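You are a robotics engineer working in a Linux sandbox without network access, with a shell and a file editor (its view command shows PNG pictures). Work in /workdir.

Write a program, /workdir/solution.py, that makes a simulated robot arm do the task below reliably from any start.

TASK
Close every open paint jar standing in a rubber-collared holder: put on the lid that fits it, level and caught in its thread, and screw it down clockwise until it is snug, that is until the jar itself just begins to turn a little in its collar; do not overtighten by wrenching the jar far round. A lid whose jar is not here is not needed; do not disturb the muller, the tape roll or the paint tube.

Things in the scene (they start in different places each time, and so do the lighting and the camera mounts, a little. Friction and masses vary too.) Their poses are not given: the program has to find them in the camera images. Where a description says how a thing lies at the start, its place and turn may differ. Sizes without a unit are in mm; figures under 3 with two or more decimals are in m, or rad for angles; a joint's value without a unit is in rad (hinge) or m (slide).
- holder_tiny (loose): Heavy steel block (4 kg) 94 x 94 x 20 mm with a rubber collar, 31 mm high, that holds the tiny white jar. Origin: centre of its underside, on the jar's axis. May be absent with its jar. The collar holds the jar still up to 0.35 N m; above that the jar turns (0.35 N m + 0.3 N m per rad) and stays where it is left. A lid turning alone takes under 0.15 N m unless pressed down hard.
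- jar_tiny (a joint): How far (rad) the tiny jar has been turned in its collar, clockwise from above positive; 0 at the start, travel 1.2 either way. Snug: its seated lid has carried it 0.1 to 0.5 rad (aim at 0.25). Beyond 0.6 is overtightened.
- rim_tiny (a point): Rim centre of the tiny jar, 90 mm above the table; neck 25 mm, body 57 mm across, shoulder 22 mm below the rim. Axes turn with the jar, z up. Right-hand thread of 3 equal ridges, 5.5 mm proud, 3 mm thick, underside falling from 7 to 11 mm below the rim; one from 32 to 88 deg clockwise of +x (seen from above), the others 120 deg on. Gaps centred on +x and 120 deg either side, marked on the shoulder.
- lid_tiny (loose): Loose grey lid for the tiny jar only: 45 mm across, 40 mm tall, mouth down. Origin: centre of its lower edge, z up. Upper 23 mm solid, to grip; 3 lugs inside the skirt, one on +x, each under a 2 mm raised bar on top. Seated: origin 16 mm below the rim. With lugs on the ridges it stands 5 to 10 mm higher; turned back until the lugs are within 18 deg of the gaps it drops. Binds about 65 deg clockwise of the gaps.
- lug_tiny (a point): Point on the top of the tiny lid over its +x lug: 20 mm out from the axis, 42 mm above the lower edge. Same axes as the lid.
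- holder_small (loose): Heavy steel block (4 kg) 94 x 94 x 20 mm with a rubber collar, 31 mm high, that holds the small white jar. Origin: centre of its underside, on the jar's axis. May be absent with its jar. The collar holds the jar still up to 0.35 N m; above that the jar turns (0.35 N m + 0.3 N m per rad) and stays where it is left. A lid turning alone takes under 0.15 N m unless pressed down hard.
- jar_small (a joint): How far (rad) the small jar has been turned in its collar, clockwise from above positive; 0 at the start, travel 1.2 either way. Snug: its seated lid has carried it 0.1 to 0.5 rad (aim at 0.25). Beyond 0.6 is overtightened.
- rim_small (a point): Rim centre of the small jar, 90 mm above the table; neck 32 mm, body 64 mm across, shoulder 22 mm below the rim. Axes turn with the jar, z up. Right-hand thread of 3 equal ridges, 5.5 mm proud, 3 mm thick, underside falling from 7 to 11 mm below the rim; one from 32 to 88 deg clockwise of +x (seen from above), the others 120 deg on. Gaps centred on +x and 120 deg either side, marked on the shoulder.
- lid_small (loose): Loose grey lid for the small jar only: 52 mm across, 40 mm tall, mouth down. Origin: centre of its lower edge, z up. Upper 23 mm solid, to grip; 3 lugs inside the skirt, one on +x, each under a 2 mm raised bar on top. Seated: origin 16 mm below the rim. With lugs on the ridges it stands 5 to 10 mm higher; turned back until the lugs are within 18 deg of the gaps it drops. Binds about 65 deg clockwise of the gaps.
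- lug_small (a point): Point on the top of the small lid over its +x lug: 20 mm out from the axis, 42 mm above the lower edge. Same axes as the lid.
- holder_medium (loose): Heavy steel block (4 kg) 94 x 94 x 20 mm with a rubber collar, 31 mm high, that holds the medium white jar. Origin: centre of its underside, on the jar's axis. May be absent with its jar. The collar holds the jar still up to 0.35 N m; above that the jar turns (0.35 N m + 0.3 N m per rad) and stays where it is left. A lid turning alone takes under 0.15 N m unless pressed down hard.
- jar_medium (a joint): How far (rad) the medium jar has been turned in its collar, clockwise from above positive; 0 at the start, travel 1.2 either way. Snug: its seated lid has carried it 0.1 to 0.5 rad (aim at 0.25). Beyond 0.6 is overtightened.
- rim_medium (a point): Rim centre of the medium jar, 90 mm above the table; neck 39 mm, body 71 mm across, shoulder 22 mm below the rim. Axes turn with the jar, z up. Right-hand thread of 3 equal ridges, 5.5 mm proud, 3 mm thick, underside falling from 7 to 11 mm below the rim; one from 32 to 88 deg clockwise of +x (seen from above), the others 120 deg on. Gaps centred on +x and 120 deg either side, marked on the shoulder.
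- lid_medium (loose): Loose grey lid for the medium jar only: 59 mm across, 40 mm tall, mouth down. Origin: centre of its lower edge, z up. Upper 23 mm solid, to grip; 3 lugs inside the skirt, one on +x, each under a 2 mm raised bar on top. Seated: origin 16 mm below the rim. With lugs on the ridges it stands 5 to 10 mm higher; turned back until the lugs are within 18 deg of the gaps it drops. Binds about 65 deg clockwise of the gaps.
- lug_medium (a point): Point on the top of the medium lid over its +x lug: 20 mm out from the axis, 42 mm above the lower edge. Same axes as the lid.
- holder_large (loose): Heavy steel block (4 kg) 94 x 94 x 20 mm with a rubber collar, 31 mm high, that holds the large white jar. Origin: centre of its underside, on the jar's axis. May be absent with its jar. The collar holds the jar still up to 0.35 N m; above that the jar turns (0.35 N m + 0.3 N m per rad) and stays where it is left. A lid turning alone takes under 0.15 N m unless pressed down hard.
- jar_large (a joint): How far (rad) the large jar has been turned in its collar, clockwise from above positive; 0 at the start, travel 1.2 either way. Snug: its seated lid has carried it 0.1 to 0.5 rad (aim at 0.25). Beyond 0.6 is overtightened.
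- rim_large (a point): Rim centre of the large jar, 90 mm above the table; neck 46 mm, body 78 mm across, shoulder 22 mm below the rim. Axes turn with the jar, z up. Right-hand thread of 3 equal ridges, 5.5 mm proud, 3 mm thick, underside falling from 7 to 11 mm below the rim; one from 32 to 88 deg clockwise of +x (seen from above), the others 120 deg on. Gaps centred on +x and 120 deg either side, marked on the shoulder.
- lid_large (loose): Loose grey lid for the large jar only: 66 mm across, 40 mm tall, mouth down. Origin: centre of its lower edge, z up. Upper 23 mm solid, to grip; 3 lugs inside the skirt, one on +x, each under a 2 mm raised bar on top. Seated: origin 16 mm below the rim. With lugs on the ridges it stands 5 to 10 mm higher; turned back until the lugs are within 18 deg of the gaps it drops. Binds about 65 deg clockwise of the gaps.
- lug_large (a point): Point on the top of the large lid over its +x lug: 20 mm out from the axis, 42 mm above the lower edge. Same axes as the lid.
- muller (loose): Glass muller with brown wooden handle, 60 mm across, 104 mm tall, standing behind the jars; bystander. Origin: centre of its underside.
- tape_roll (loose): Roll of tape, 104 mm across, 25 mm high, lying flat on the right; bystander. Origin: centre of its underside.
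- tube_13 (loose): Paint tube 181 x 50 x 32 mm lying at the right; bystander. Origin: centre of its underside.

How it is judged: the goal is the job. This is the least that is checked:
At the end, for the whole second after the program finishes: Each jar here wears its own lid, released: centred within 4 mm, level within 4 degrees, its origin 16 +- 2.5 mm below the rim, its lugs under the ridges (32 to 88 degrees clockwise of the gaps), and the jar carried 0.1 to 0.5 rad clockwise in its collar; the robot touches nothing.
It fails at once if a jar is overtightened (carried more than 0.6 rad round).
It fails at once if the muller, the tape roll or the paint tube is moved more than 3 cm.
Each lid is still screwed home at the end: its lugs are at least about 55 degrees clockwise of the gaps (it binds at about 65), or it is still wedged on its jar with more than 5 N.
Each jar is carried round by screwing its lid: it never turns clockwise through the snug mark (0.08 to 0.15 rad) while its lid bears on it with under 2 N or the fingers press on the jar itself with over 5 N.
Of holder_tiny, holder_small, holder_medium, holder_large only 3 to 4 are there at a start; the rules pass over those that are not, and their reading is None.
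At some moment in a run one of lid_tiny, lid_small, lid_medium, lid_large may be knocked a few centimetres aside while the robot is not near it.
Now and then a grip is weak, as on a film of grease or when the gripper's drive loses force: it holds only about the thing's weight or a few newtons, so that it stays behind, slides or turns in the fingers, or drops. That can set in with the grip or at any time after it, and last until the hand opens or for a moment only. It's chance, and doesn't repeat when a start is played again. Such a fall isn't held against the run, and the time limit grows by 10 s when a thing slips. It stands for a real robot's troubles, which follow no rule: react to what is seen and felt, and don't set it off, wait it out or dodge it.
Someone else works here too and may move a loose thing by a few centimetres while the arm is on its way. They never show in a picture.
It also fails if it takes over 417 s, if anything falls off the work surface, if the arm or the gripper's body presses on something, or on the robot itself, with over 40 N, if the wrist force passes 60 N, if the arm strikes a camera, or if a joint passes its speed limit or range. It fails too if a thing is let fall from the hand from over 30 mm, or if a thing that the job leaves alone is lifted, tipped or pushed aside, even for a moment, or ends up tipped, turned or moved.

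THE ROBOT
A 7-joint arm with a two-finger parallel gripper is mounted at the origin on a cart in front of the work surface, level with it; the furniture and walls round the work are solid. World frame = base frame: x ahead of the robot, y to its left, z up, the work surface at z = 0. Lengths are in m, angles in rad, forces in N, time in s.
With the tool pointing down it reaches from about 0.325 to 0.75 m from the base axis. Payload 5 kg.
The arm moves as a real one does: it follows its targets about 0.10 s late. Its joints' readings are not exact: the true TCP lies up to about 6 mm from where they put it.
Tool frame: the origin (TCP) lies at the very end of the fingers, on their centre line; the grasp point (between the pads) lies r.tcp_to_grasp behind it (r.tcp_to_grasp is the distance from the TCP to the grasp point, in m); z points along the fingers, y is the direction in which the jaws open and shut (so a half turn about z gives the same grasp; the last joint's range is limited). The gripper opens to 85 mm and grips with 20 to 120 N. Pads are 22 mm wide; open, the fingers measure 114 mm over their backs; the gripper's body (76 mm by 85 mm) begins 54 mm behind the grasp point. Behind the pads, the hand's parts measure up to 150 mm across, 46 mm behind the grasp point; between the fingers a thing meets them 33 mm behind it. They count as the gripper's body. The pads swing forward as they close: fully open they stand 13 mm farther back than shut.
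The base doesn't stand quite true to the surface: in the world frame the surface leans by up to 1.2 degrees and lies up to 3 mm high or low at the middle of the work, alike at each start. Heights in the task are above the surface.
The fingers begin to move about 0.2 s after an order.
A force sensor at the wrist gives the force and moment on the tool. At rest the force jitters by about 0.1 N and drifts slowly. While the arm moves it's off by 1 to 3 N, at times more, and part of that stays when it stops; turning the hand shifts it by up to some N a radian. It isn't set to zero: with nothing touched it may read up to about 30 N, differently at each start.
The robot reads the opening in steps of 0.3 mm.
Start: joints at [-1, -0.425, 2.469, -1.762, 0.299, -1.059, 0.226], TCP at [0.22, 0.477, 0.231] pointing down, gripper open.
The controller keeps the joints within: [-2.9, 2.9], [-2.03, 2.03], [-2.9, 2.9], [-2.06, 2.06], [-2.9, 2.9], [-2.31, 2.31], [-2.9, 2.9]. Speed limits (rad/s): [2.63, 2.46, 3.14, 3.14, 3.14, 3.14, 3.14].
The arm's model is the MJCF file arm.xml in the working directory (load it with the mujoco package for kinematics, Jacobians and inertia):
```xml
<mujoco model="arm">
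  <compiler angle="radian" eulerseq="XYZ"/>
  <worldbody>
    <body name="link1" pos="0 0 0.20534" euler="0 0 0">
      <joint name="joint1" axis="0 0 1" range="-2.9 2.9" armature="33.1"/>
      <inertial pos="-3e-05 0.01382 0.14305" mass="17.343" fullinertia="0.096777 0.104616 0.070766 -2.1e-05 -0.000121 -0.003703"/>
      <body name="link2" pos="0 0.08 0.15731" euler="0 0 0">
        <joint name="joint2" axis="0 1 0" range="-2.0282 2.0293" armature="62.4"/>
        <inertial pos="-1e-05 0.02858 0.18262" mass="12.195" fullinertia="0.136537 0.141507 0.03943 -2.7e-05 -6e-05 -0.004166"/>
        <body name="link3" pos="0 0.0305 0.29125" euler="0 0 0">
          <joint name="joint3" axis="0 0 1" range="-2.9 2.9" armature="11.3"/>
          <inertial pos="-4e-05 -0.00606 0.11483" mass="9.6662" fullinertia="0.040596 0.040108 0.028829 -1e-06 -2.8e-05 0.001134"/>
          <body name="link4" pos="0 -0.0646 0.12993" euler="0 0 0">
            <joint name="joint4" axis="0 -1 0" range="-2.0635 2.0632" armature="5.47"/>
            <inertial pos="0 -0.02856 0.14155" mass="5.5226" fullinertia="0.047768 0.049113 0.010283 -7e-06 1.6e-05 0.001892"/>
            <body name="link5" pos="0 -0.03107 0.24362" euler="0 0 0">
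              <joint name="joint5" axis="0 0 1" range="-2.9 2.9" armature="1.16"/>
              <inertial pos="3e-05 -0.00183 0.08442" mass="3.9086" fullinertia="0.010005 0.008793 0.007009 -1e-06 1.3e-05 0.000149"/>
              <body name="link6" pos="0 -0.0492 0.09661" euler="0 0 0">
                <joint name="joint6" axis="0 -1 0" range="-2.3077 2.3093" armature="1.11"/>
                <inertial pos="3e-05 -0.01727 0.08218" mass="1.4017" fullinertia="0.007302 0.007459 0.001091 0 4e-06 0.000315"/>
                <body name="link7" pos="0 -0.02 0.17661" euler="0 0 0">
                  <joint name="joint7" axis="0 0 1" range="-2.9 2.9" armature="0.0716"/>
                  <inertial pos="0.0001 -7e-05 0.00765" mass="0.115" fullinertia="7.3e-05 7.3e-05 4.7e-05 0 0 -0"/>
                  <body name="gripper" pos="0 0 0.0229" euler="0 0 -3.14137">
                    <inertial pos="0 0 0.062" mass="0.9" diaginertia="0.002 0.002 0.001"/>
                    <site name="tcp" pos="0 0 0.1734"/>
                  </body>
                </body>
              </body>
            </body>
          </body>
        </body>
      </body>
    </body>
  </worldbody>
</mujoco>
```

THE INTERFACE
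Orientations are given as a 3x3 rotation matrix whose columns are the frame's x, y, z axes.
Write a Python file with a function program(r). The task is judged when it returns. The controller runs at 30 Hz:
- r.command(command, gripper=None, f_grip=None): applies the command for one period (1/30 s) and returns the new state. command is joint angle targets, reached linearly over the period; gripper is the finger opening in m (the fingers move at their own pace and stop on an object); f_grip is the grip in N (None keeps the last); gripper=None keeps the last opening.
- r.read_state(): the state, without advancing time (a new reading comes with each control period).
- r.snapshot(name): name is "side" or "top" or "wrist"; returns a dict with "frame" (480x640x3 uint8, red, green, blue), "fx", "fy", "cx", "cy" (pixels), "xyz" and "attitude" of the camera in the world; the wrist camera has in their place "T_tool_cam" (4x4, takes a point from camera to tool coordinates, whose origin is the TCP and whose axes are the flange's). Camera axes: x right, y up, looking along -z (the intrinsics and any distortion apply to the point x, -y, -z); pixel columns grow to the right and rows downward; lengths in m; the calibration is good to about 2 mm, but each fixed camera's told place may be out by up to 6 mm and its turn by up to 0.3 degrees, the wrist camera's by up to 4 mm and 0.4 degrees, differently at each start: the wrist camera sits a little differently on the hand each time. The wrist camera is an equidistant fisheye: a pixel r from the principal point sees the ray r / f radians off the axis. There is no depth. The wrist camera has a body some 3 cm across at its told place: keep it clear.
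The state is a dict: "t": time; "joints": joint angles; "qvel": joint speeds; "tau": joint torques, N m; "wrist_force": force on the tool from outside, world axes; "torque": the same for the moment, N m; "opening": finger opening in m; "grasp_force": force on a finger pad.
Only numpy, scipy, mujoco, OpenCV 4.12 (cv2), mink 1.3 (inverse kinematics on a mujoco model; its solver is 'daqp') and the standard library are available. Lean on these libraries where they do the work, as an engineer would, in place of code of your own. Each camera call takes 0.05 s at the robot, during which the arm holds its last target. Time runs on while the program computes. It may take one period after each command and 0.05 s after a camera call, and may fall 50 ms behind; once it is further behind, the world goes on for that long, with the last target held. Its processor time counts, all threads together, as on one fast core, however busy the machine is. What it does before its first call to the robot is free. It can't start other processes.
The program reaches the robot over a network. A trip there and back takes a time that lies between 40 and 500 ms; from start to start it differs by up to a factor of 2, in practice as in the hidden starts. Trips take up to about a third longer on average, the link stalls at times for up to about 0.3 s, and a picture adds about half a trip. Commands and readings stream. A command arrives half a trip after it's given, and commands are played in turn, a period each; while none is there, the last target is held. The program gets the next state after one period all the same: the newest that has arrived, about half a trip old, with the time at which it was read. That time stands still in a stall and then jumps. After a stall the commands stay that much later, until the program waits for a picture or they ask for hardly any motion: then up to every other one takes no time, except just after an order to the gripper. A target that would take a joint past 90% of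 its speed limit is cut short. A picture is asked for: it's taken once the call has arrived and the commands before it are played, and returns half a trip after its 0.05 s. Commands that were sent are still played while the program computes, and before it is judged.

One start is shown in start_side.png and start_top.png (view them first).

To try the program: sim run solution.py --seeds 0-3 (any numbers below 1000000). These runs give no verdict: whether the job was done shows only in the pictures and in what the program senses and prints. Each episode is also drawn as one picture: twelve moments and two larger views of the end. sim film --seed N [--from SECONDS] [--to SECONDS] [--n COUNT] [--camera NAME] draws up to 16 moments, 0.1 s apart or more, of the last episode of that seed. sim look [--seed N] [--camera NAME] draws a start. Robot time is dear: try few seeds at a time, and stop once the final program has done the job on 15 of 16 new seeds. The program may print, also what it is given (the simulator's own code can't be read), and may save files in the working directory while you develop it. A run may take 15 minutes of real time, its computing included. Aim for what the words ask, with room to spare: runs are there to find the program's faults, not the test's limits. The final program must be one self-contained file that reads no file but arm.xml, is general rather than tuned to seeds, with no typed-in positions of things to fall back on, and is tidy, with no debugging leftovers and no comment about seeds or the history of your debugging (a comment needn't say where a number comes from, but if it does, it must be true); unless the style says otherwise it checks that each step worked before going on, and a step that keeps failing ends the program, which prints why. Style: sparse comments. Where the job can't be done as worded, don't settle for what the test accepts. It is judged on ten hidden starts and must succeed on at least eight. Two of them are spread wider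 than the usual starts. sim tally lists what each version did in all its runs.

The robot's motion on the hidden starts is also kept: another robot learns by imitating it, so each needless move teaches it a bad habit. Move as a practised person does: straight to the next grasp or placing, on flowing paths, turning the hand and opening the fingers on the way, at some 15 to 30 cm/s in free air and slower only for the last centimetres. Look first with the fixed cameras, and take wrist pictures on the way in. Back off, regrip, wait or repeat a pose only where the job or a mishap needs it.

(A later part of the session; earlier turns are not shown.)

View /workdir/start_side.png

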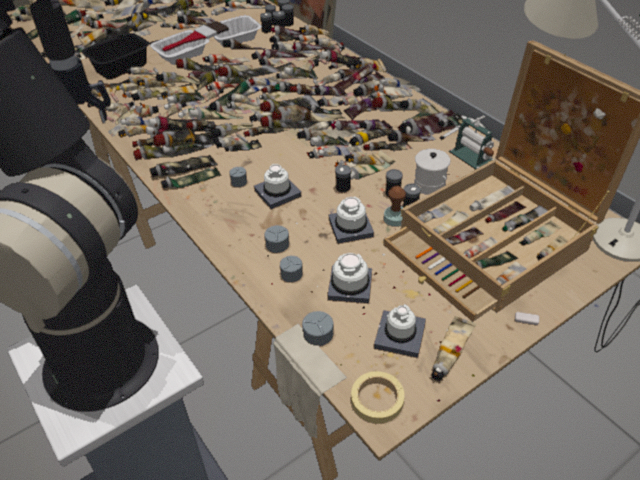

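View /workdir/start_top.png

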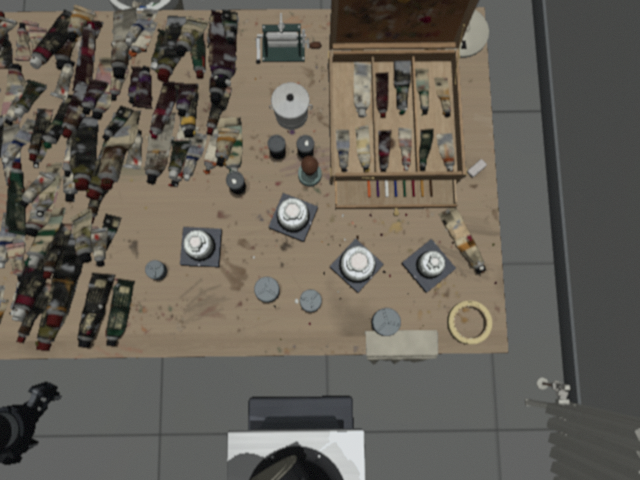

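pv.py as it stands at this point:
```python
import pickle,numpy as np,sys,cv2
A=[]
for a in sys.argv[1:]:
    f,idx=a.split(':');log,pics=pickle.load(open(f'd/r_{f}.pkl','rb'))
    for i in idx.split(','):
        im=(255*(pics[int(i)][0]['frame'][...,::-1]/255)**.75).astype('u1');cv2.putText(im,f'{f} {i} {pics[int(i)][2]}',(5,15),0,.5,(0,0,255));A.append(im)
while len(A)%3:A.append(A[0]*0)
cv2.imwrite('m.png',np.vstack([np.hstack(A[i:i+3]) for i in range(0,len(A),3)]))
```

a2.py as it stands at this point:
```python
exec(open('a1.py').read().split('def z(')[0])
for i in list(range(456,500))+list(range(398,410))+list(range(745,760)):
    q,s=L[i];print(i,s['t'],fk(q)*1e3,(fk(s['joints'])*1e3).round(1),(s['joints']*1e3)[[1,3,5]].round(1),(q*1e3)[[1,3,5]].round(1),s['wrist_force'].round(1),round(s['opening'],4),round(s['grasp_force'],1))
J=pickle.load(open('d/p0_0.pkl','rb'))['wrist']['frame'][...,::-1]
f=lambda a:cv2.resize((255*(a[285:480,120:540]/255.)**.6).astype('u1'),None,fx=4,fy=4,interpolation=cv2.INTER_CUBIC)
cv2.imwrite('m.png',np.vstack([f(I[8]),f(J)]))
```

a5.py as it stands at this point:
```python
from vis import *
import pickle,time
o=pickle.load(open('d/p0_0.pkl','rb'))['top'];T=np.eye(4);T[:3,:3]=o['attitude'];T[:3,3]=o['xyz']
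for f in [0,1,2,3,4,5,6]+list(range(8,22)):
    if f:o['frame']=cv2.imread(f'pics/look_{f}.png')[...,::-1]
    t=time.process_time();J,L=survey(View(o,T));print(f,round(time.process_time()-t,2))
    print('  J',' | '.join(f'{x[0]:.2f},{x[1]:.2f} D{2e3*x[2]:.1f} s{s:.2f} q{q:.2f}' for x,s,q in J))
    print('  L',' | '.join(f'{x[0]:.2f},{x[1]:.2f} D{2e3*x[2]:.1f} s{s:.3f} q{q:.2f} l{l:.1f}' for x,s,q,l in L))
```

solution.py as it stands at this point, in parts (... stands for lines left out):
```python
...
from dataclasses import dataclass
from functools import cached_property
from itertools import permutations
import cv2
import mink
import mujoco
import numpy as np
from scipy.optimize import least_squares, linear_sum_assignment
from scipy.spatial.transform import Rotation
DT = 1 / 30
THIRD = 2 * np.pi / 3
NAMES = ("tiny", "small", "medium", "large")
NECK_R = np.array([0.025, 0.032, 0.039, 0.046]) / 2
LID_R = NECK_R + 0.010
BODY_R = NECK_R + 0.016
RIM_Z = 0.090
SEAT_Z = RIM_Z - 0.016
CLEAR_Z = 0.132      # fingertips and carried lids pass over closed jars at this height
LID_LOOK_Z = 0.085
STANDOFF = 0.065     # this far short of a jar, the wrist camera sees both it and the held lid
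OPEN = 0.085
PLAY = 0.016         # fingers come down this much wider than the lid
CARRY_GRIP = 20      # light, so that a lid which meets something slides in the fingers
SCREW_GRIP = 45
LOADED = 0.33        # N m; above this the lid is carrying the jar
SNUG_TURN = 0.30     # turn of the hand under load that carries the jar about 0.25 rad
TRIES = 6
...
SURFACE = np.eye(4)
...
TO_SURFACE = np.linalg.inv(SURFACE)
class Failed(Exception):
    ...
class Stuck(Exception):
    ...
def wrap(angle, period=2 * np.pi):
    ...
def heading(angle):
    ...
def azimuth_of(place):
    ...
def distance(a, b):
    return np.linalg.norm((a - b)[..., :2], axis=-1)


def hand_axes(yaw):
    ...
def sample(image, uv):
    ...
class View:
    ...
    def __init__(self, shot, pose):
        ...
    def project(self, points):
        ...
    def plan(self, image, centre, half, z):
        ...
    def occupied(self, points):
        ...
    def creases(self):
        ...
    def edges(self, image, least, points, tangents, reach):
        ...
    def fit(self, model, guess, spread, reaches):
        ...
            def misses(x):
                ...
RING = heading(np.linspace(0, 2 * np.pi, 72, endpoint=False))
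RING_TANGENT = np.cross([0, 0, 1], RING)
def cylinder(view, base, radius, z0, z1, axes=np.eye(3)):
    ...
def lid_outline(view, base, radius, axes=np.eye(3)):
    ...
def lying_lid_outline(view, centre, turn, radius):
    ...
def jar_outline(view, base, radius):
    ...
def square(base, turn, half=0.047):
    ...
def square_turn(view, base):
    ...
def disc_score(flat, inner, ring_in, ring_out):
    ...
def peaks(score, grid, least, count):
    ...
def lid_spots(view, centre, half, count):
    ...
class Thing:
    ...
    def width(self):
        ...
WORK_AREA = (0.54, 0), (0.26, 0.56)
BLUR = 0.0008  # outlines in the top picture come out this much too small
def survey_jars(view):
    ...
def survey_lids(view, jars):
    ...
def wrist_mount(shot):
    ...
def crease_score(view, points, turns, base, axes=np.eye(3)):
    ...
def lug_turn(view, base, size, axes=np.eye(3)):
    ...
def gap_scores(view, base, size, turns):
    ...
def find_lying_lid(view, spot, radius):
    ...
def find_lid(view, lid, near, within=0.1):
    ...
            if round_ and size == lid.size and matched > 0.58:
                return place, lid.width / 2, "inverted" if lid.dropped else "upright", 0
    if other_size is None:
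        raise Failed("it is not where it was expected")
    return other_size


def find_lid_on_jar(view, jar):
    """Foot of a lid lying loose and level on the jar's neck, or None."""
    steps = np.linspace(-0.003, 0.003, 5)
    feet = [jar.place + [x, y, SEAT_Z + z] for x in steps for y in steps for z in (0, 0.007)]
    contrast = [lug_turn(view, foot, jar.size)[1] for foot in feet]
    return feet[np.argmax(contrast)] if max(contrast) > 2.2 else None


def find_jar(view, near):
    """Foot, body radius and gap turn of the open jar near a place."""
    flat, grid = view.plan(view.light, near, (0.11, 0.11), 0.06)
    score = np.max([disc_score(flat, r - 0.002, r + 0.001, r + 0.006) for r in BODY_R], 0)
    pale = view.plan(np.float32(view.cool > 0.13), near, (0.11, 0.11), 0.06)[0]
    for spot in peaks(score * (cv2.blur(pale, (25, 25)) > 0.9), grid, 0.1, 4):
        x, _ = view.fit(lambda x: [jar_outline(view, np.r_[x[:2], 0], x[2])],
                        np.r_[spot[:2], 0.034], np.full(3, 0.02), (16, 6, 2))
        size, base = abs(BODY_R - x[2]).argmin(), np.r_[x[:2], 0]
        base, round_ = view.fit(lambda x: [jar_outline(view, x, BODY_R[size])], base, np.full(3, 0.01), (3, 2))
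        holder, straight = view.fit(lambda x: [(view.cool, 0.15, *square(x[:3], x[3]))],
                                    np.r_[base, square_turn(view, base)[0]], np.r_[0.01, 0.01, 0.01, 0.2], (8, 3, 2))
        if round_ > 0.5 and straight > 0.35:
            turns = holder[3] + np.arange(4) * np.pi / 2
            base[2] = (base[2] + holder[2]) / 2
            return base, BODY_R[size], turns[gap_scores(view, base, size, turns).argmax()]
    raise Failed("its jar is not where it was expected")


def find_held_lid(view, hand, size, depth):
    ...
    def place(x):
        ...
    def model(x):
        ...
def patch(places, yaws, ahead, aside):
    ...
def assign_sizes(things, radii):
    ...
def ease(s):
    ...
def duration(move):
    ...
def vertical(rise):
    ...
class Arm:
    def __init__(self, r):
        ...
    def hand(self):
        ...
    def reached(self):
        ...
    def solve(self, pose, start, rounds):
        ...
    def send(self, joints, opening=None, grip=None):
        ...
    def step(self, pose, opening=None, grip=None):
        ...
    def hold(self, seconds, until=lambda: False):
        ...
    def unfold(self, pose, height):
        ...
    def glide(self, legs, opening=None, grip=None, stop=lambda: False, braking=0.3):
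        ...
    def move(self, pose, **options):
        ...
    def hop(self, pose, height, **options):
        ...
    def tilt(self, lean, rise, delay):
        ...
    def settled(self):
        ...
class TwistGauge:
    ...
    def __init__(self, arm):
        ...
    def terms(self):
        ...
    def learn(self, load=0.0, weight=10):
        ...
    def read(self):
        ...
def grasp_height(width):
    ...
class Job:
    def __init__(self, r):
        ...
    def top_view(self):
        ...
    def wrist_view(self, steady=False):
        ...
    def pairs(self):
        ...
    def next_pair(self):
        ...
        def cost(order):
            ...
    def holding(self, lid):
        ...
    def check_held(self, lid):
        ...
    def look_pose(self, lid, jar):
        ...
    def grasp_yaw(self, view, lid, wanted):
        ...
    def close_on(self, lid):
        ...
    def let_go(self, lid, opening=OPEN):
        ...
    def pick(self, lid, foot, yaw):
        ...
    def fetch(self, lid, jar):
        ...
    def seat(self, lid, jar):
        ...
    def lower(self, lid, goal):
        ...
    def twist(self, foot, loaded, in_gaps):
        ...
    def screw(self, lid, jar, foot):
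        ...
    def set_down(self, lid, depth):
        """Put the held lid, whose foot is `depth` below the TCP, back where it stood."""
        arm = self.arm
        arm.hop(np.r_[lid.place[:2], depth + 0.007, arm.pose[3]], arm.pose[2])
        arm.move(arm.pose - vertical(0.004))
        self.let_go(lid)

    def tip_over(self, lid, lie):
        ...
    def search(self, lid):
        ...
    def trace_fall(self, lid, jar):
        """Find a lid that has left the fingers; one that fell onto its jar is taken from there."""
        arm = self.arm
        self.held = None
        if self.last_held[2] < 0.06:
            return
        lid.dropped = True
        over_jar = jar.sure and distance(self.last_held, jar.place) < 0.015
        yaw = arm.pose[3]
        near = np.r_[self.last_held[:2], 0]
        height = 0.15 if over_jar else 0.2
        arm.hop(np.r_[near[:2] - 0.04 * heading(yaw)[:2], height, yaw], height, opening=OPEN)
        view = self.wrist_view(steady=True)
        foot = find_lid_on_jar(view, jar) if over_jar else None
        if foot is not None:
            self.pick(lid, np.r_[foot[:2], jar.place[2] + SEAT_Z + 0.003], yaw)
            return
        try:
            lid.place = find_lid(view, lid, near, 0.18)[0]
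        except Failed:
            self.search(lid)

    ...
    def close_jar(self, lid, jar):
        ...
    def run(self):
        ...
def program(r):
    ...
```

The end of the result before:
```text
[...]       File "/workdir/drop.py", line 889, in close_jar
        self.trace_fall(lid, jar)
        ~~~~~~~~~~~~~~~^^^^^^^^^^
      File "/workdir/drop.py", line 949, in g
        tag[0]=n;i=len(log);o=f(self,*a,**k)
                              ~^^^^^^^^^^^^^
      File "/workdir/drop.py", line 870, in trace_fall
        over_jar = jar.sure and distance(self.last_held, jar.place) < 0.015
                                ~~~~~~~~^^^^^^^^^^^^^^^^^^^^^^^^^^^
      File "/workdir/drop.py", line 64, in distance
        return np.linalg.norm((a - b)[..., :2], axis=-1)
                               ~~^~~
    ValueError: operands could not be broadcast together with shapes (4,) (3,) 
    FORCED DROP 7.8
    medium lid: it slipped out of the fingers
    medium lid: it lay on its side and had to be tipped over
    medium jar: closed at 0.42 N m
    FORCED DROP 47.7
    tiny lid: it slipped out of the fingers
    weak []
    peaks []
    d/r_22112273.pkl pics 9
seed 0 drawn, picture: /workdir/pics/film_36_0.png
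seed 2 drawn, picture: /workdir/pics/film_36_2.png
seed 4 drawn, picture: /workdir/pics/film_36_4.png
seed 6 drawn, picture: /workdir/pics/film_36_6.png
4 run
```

```bash
cd /workdir; sed -i 's/np.linalg.norm((a - b)\[..., :2\], axis=-1)/np.linalg.norm(a[..., :2] - b[..., :2], axis=-1)/' solution.py; wc -l solution.py; python pv.py 22107009:2,3,4; sim film --seed 0 --from 14 --to 30 --n 12 --camera side
```

View /workdir/m.png

```text
918 solution.py
picture: /workdir/pics/part_0_0.png
```

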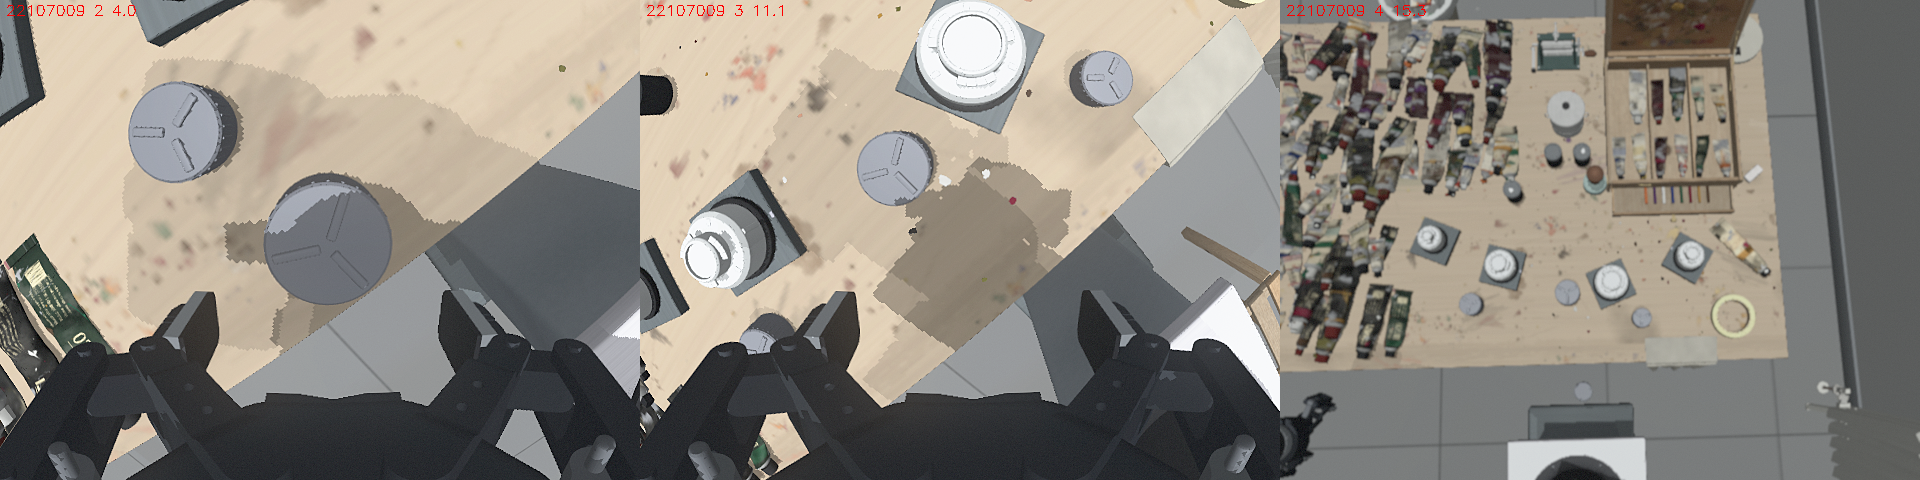

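```bash
cd /workdir; grep -nE '^(def|class) |^    def ' solution.py | awk -F'[ (:]+' '{print $3}' | sort | uniq -d; (cat solution.py devtail.py; echo "DROP=(.003,.035);TOUR=False;VERBOSE=False") > drop.py; sim run drop.py --seeds 0,2,6
```

View /workdir/pics/part_0_0.png

```text
__init__
seed 0: ran (20.27 s, 1.39 s of it while the program computed)
  peaks (forces smoothed over 0.04 s; joint_speed as a share of its limit): {'wrist_N': 6.58, 'joint_speed': 0.63}
  printed:
    FORCED DROP 10.8
    small lid: it slipped out of the fingers
    stopped: the small lid is nowhere to be seen within reach
    weak []
    peaks []
    d/r_22118709.pkl pics 6
seed 2: ran (19.74 s, 1.08 s of it while the program computed)
  peaks (forces smoothed over 0.04 s; joint_speed as a share of its limit): {'wrist_N': 5.13, 'joint_speed': 0.63}; upsets: ['lid_tiny was moved 19 mm at 3.5 s']
  printed:
    FORCED DROP 10.6
    small lid: it slipped out of the fingers
    stopped: the small lid is nowhere to be seen within reach
    weak []
    peaks []
    d/r_22118566.pkl pics 6
seed 6: ran (27.65 s, 1.9 s of it while the program computed)
  peaks (forces smoothed over 0.04 s; joint_speed as a share of its limit): {'wrist_N': 5.14, 'joint_speed': 0.63}; upsets: ['lid_tiny knocked at 21.8 s']
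  printed:
    FORCED DROP 9.7
    medium lid: it slipped out of the fingers
    stopped: the medium lid is nowhere to be seen within reach
    weak []
    peaks []
    d/r_22119965.pkl pics 8
seed 0 drawn, picture: /workdir/pics/film_39_0.png
seed 2 drawn, picture: /workdir/pics/film_39_2.png
seed 6 drawn, picture: /workdir/pics/film_39_6.png
3 run
```

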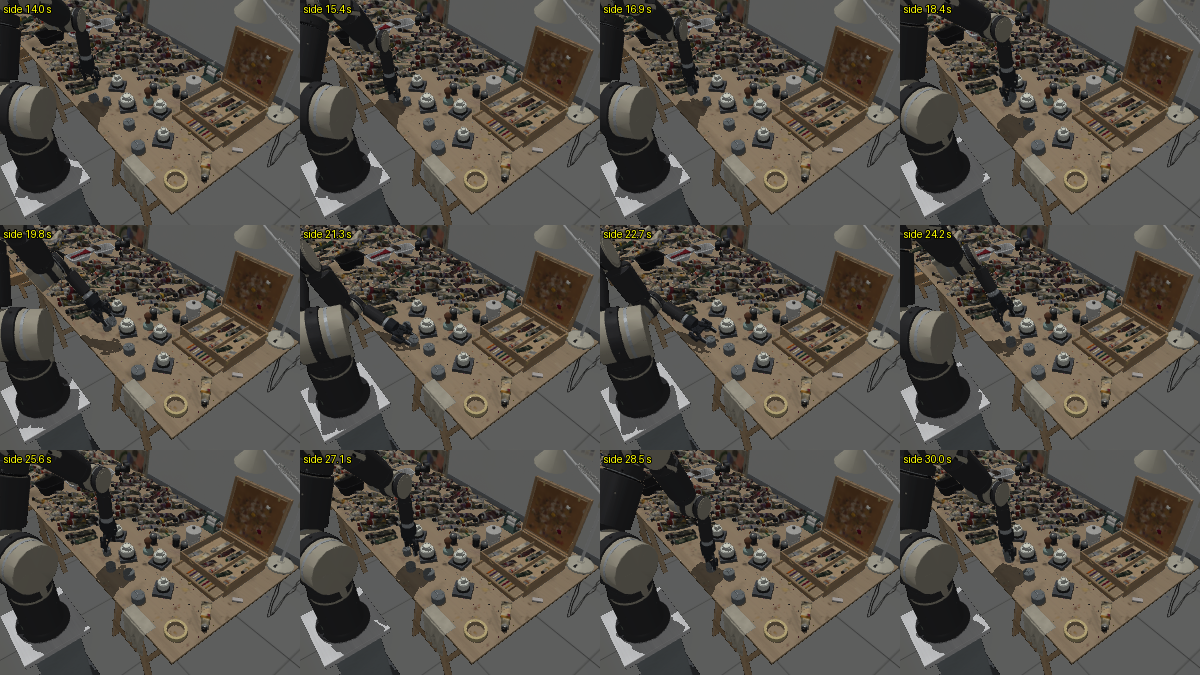

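```bash
cd /workdir; python pv.py 22118709:4,5 22118566:4,5 22119965:4,5,6,7; cat > a16.py <<'E'
from solution import *
import pickle
for f,n in (('22118709',1),('22118566',1),('22119965',2)):
    log,pics=pickle.load(open(f'd/r_{f}.pkl','rb'));v=View(*pics[3][:2]);b,_,_=find_jar(v,v.pose[:3,3]);v=View(*pics[4][:2])
    st=np.arange(-.012,.0121,.0015);print(f,max((lug_turn(v,b+[x,y,SEAT_Z+z],n)[1],x,y,z) for x in st for y in st for z in (0,.007,.014)),[l[2] for l in log if l[0]=='seat'][-1]-np.r_[b,0])
E
python a16.py
```

View /workdir/m.png

```text
22118709 (np.float32(4.24497), np.float64(-0.012), np.float64(-0.0030000000000000027), 0.014) [-0.00251401 -0.00111442  0.12573305  0.45082234]
22118566 (np.float32(3.8648365), np.float64(-0.0105), np.float64(0.005999999999999995), 0.014) [-0.00258493  0.00101256  0.12449887  0.24843517]
22119965 (np.float32(4.0588093), np.float64(-0.0030000000000000027), np.float64(-0.012), 0) [-3.39050291e-03  3.50092394e-04  1.27215506e-01  8.82205452e-01]
```

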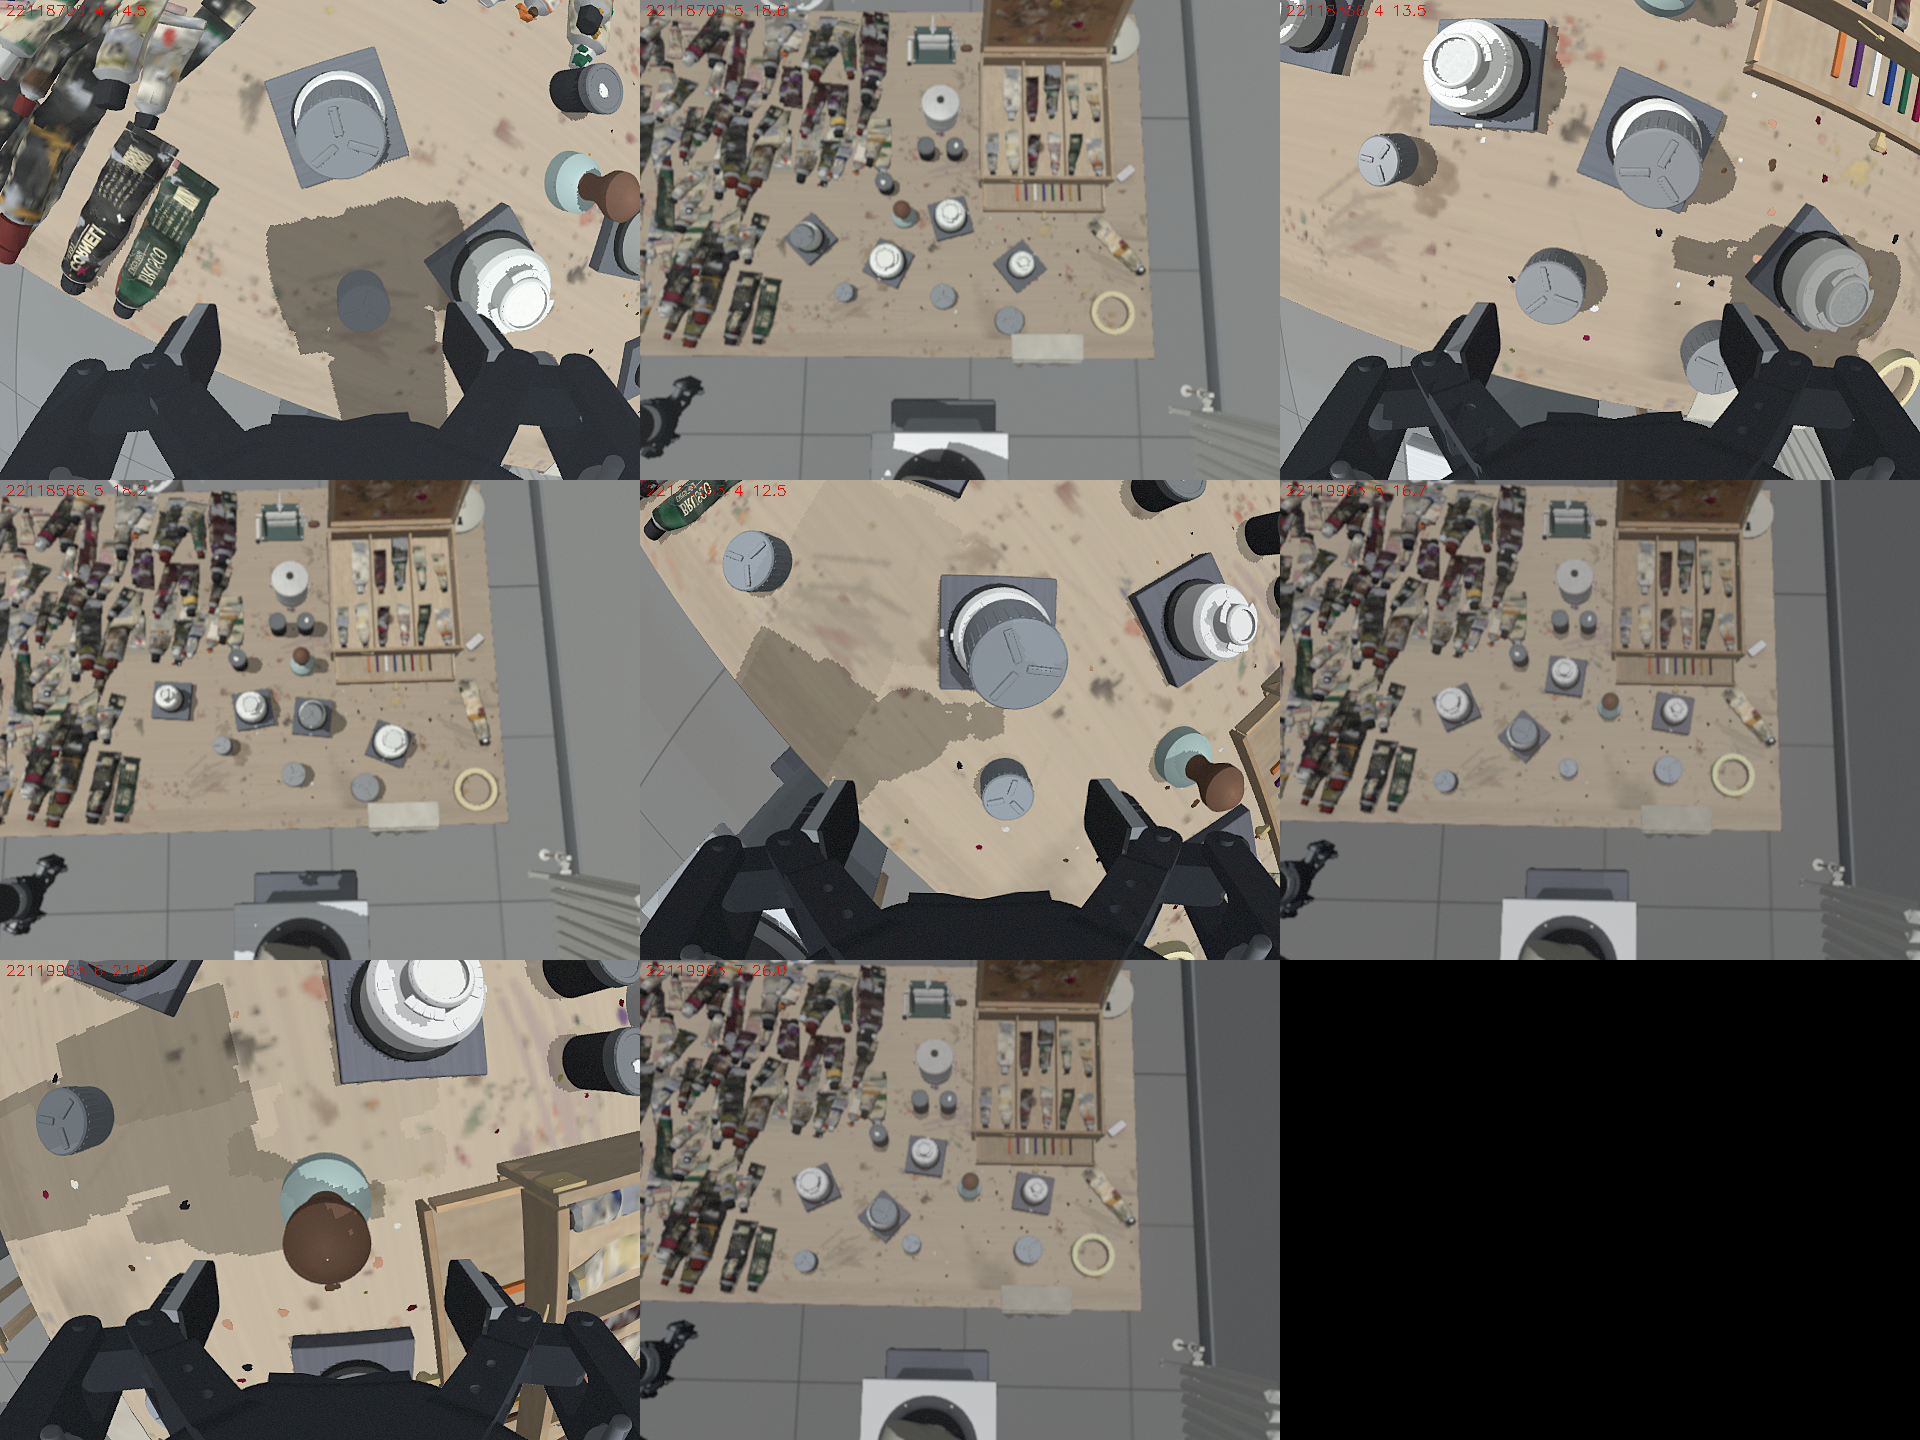

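```bash
cd /workdir; python - <<'E'
s=open('solution.py').read()
a=s.index("def find_lid_on_jar");b=s.index("def find_jar")
s=s[:a]+'''def find_lid_on_jar(view, jar):
    """How far the top of a lid lying loose on the jar's neck leans out from the axis, or None if there is none."""
    steps = np.arange(-0.0165, 0.017, 0.0015)
    shifts = [np.array([x, y, 0]) for x in steps for y in steps if np.hypot(x, y) < 0.017]
    contrast = [lug_turn(view, jar.place + shift + [0, 0, SEAT_Z + 0.006], jar.size)[1] for shift in shifts]
    return shifts[np.argmax(contrast)] if max(contrast) > 2.2 else None


'''+s[b:]
a=s.index("        over_jar = jar.sure");b=s.index("        try:\n            lid.place = find_lid(view, lid, near")
s=s[:a]+'''        over_jar = distance(self.last_held, jar.place) < 0.04
        yaw = arm.pose[3]
        near = jar.place if over_jar else np.r_[self.last_held[:2], 0]
        height = 0.16 if over_jar else 0.2
        arm.hop(np.r_[near[:2] - 0.05 * heading(yaw)[:2], height, yaw], height, opening=OPEN)
        view = self.wrist_view(steady=True)
        shift = find_lid_on_jar(view, jar) if over_jar else None
        if shift is not None:
            yaw = azimuth_of(jar.place) + wrap(azimuth_of(shift) - azimuth_of(jar.place), np.pi)
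            self.pick(lid, jar.place + 0.7 * shift + [0, 0, SEAT_Z + 0.005], yaw)
            self.set_down(lid, grasp_height(lid.width) + 0.01)
            return
'''+s[b:]
s=s.replace("one that fell onto its jar is taken from there","one that fell onto its jar goes back on the table")
s=s.replace("depth + 0.007, arm.pose[3]], arm.pose[2])","depth + 0.007, arm.pose[3]], CLEAR_Z + depth)")
open('solution.py','w').write(s)
E
for s in $(seq 21 44); do sim look --seed $s --camera top >/dev/null; done
cat > a17.py <<'E'
from solution import *
import pickle,glob
o=pickle.load(open('d/p0_0.pkl','rb'))['top'];T=np.eye(4);T[:3,:3]=o['attitude'];T[:3,3]=o['xyz']
for f in list(range(1,7))+list(range(8,46)):
    o['frame']=cv2.imread(f'pics/look_{f}.png')[...,::-1];v=View(o,TO_SURFACE@T);J=survey_jars(v);L=survey_lids(v,J)
    g=lambda im,l:v.plan(im,l.place,(.012,.012),.035)[0]
    print(f,np.sort([2e3*j.radius for j in J]).round(0),' | '.join(f'{l.radius*2e3:.0f} c{g(v.cool,l).min():.2f} g{g(v.green,l).max():.2f} s{g(v.light,l).std():.2f}' for l in L))
E
python a17.py
```

```text
1 [59. 64. 71.] 65 c0.35 g0.16 s0.03 | 59 c0.35 g0.16 s0.02 | 52 c0.34 g0.16 s0.03 | 45 c0.34 g0.16 s0.02
2 [58. 64. 71. 77.] 66 c0.30 g0.14 s0.02 | 59 c0.30 g0.14 s0.03 | 44 c0.30 g0.14 s0.04 | 52 c0.30 g0.14 s0.03
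3 [56. 69. 77.] 44 c0.31 g0.12 s0.03 | 59 c0.31 g0.12 s0.03 | 52 c0.31 g0.12 s0.04 | 66 c0.31 g0.12 s0.02
4 [57. 63. 70. 77.] 66 c0.34 g0.14 s0.04 | 51 c0.34 g0.14 s0.02 | 59 c0.34 g0.14 s0.03 | 46 c0.34 g0.14 s0.03
5 [56. 63. 69.] 51 c0.32 g0.14 s0.03 | 57 c0.31 g0.14 s0.03 | 66 c0.31 g0.14 s0.02 | 43 c0.31 g0.15 s0.03
6 [55. 62. 69. 75.] 50 c0.35 g0.16 s0.03 | 65 c0.32 g0.14 s0.02 | 58 c0.33 g0.15 s0.02 | 45 c0.32 g0.15 s0.03 | 58 c-0.23 g0.17 s0.09
8 [58. 65. 71.] 65 c0.34 g0.18 s0.03 | 58 c0.34 g0.18 s0.03 | 52 c0.34 g0.18 s0.03 | 46 c0.34 g0.18 s0.03
9 [57. 64. 70. 77.] 59 c0.34 g0.16 s0.03 | 51 c0.34 g0.17 s0.02 | 67 c0.34 g0.16 s0.03 | 45 c0.34 g0.16 s0.03
10 [57. 64. 77.] 60 c0.30 g0.13 s0.02 | 44 c0.29 g0.13 s0.03 | 66 c0.29 g0.13 s0.03 | 50 c0.30 g0.13 s0.02
11 [63. 70. 77.] 65 c0.29 g0.11 s0.02 | 50 c0.29 g0.11 s0.01 | 58 c0.29 g0.12 s0.02 | 44 c0.28 g0.11 s0.02
12 [60. 66. 73. 79.] 51 c0.35 g0.15 s0.04 | 60 c0.35 g0.16 s0.03 | 45 c0.35 g0.16 s0.03 | 66 c0.36 g0.16 s0.02
13 [56. 63. 69. 76.] 64 c0.34 g0.17 s0.03 | 50 c0.33 g0.17 s0.03 | 56 c0.34 g0.18 s0.03 | 44 c0.34 g0.17 s0.03
14 [58. 64. 78.] 66 c0.30 g0.12 s0.02 | 53 c0.30 g0.11 s0.03 | 45 c0.30 g0.11 s0.03 | 58 c0.29 g0.11 s0.03
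15 [59. 66. 79.] 59 c0.34 g0.16 s0.03 | 51 c0.35 g0.16 s0.02 | 46 c0.34 g0.16 s0.02 | 68 c0.34 g0.16 s0.02
16 [54. 63. 70. 76.] 65 c0.29 g0.12 s0.03 | 50 c0.29 g0.13 s0.02 | 57 c0.29 g0.13 s0.02 | 45 c0.29 g0.13 s0.03 | 59 c-0.23 g0.20 s0.14
17 [57. 70. 76.] 57 c0.32 g0.17 s0.04 | 52 c0.32 g0.17 s0.03 | 44 c0.32 g0.16 s0.03 | 65 c0.32 g0.17 s0.02
18 [57. 70. 78.] 51 c0.30 g0.15 s0.02 | 66 c0.30 g0.15 s0.03 | 46 c0.30 g0.15 s0.02 | 57 c0.30 g0.15 s0.02
19 [57. 63. 70. 77.] 51 c0.32 g0.12 s0.02 | 58 c0.33 g0.12 s0.02 | 66 c0.32 g0.12 s0.02 | 43 c0.31 g0.12 s0.03
20 [62. 68. 75.] 64 c0.31 g0.13 s0.03 | 45 c0.29 g0.13 s0.03 | 57 c0.28 g0.12 s0.03 | 48 c0.28 g0.12 s0.03
21 [59. 66. 78.] 52 c0.31 g0.14 s0.03 | 45 c0.31 g0.14 s0.02 | 59 c0.31 g0.14 s0.02 | 64 c0.22 g0.10 s0.03
22 [55. 58. 68. 76.] 52 c0.28 g0.13 s0.02 | 58 c0.27 g0.13 s0.02 | 44 c0.27 g0.13 s0.03 | 65 c0.27 g0.13 s0.02
23 [55. 62. 69.] 51 c0.33 g0.13 s0.02 | 65 c0.33 g0.13 s0.03 | 58 c0.33 g0.13 s0.04 | 44 c0.33 g0.13 s0.03
24 [59. 72. 79.] 65 c0.29 g0.13 s0.03 | 53 c0.29 g0.13 s0.02 | 58 c0.29 g0.13 s0.03 | 45 c0.29 g0.13 s0.02
25 [57. 70. 77.] 59 c0.35 g0.15 s0.03 | 44 c0.36 g0.15 s0.03 | 67 c0.35 g0.14 s0.05 | 50 c0.32 g0.15 s0.04
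26 [59. 66. 71. 77.] 65 c0.28 g0.10 s0.05 | 52 c0.27 g0.11 s0.02 | 58 c0.26 g0.10 s0.03 | 44 c0.26 g0.10 s0.05
27 [57. 63. 70.] 58 c0.31 g0.12 s0.02 | 65 c0.30 g0.11 s0.03 | 52 c0.30 g0.11 s0.02 | 44 c0.30 g0.11 s0.03
28 [56. 63. 70. 77.] 50 c0.35 g0.16 s0.02 | 58 c0.34 g0.15 s0.02 | 66 c0.34 g0.15 s0.02 | 42 c0.32 g0.15 s0.03
29 [58. 65. 71. 79.] 65 c0.33 g0.16 s0.02 | 53 c0.33 g0.16 s0.02 | 60 c0.33 g0.16 s0.03 | 46 c0.32 g0.16 s0.03
30 [56. 63. 76.] 50 c0.30 g0.13 s0.02 | 58 c0.29 g0.13 s0.02 | 65 c0.30 g0.13 s0.02 | 44 c0.30 g0.13 s0.02
31 [64. 71. 78.] 44 c0.31 g0.13 s0.03 | 52 c0.30 g0.12 s0.02 | 65 c0.30 g0.13 s0.01 | 59 c0.31 g0.13 s0.02
32 [56. 63. 70.] 52 c0.29 g0.12 s0.03 | 59 c0.29 g0.12 s0.04 | 43 c0.29 g0.11 s0.03 | 66 c0.29 g0.11 s0.04
33 [56. 63. 70. 77.] 58 c0.34 g0.15 s0.02 | 50 c0.33 g0.16 s0.02 | 42 c0.32 g0.15 s0.02 | 65 c0.33 g0.15 s0.03
34 [57. 63. 70. 77.] 52 c0.35 g0.17 s0.02 | 65 c0.35 g0.17 s0.03 | 59 c0.35 g0.17 s0.02 | 44 c0.34 g0.17 s0.02
35 [56. 63. 70. 75.] 64 c0.28 g0.13 s0.03 | 53 c0.28 g0.12 s0.03 | 58 c0.28 g0.13 s0.03 | 43 c0.27 g0.12 s0.02
36 [53. 61. 69. 75.] 58 c0.28 g0.13 s0.02 | 52 c0.28 g0.12 s0.03 | 66 c0.27 g0.12 s0.02 | 44 c0.27 g0.12 s0.02
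37 [57. 63. 69. 76.] 53 c0.31 g0.17 s0.02 | 59 c0.31 g0.17 s0.02 | 43 c0.30 g0.17 s0.02 | 65 c0.31 g0.17 s0.02
38 [56. 62. 70.] 51 c0.34 g0.15 s0.04 | 59 c0.34 g0.15 s0.03 | 43 c0.34 g0.16 s0.03 | 65 c0.34 g0.15 s0.02
39 [57. 62. 70. 75.] 51 c0.34 g0.14 s0.03 | 59 c0.34 g0.14 s0.02 | 68 c0.34 g0.14 s0.03 | 44 c0.32 g0.14 s0.02 | 59 c-0.25 g0.23 s0.18
40 [57. 63. 70. 77.] 59 c0.34 g0.14 s0.03 | 50 c0.34 g0.14 s0.02 | 44 c0.33 g0.15 s0.03 | 66 c0.33 g0.14 s0.02
41 [57. 64. 77.] 59 c0.30 g0.14 s0.04 | 53 c0.30 g0.14 s0.03 | 46 c0.30 g0.14 s0.03 | 65 c0.30 g0.14 s0.02
42 [57. 62. 71. 77.] 51 c0.32 g0.16 s0.02 | 59 c0.33 g0.15 s0.03 | 66 c0.31 g0.15 s0.02 | 44 c0.30 g0.14 s0.03
43 [56. 60. 75.] 51 c0.30 g0.13 s0.05 | 43 c0.30 g0.13 s0.03 | 66 c0.30 g0.12 s0.03 | 58 c0.30 g0.12 s0.03
44 [56. 63. 70. 77.] 51 c0.35 g0.16 s0.03 | 59 c0.35 g0.15 s0.03 | 66 c0.34 g0.15 s0.03 | 45 c0.34 g0.15 s0.02
45 [59. 65. 72. 78.] 59 c0.34 g0.14 s0.02 | 65 c0.34 g0.14 s0.02 | 52 c0.34 g0.14 s0.01 | 45 c0.33 g0.14 s0.02
```

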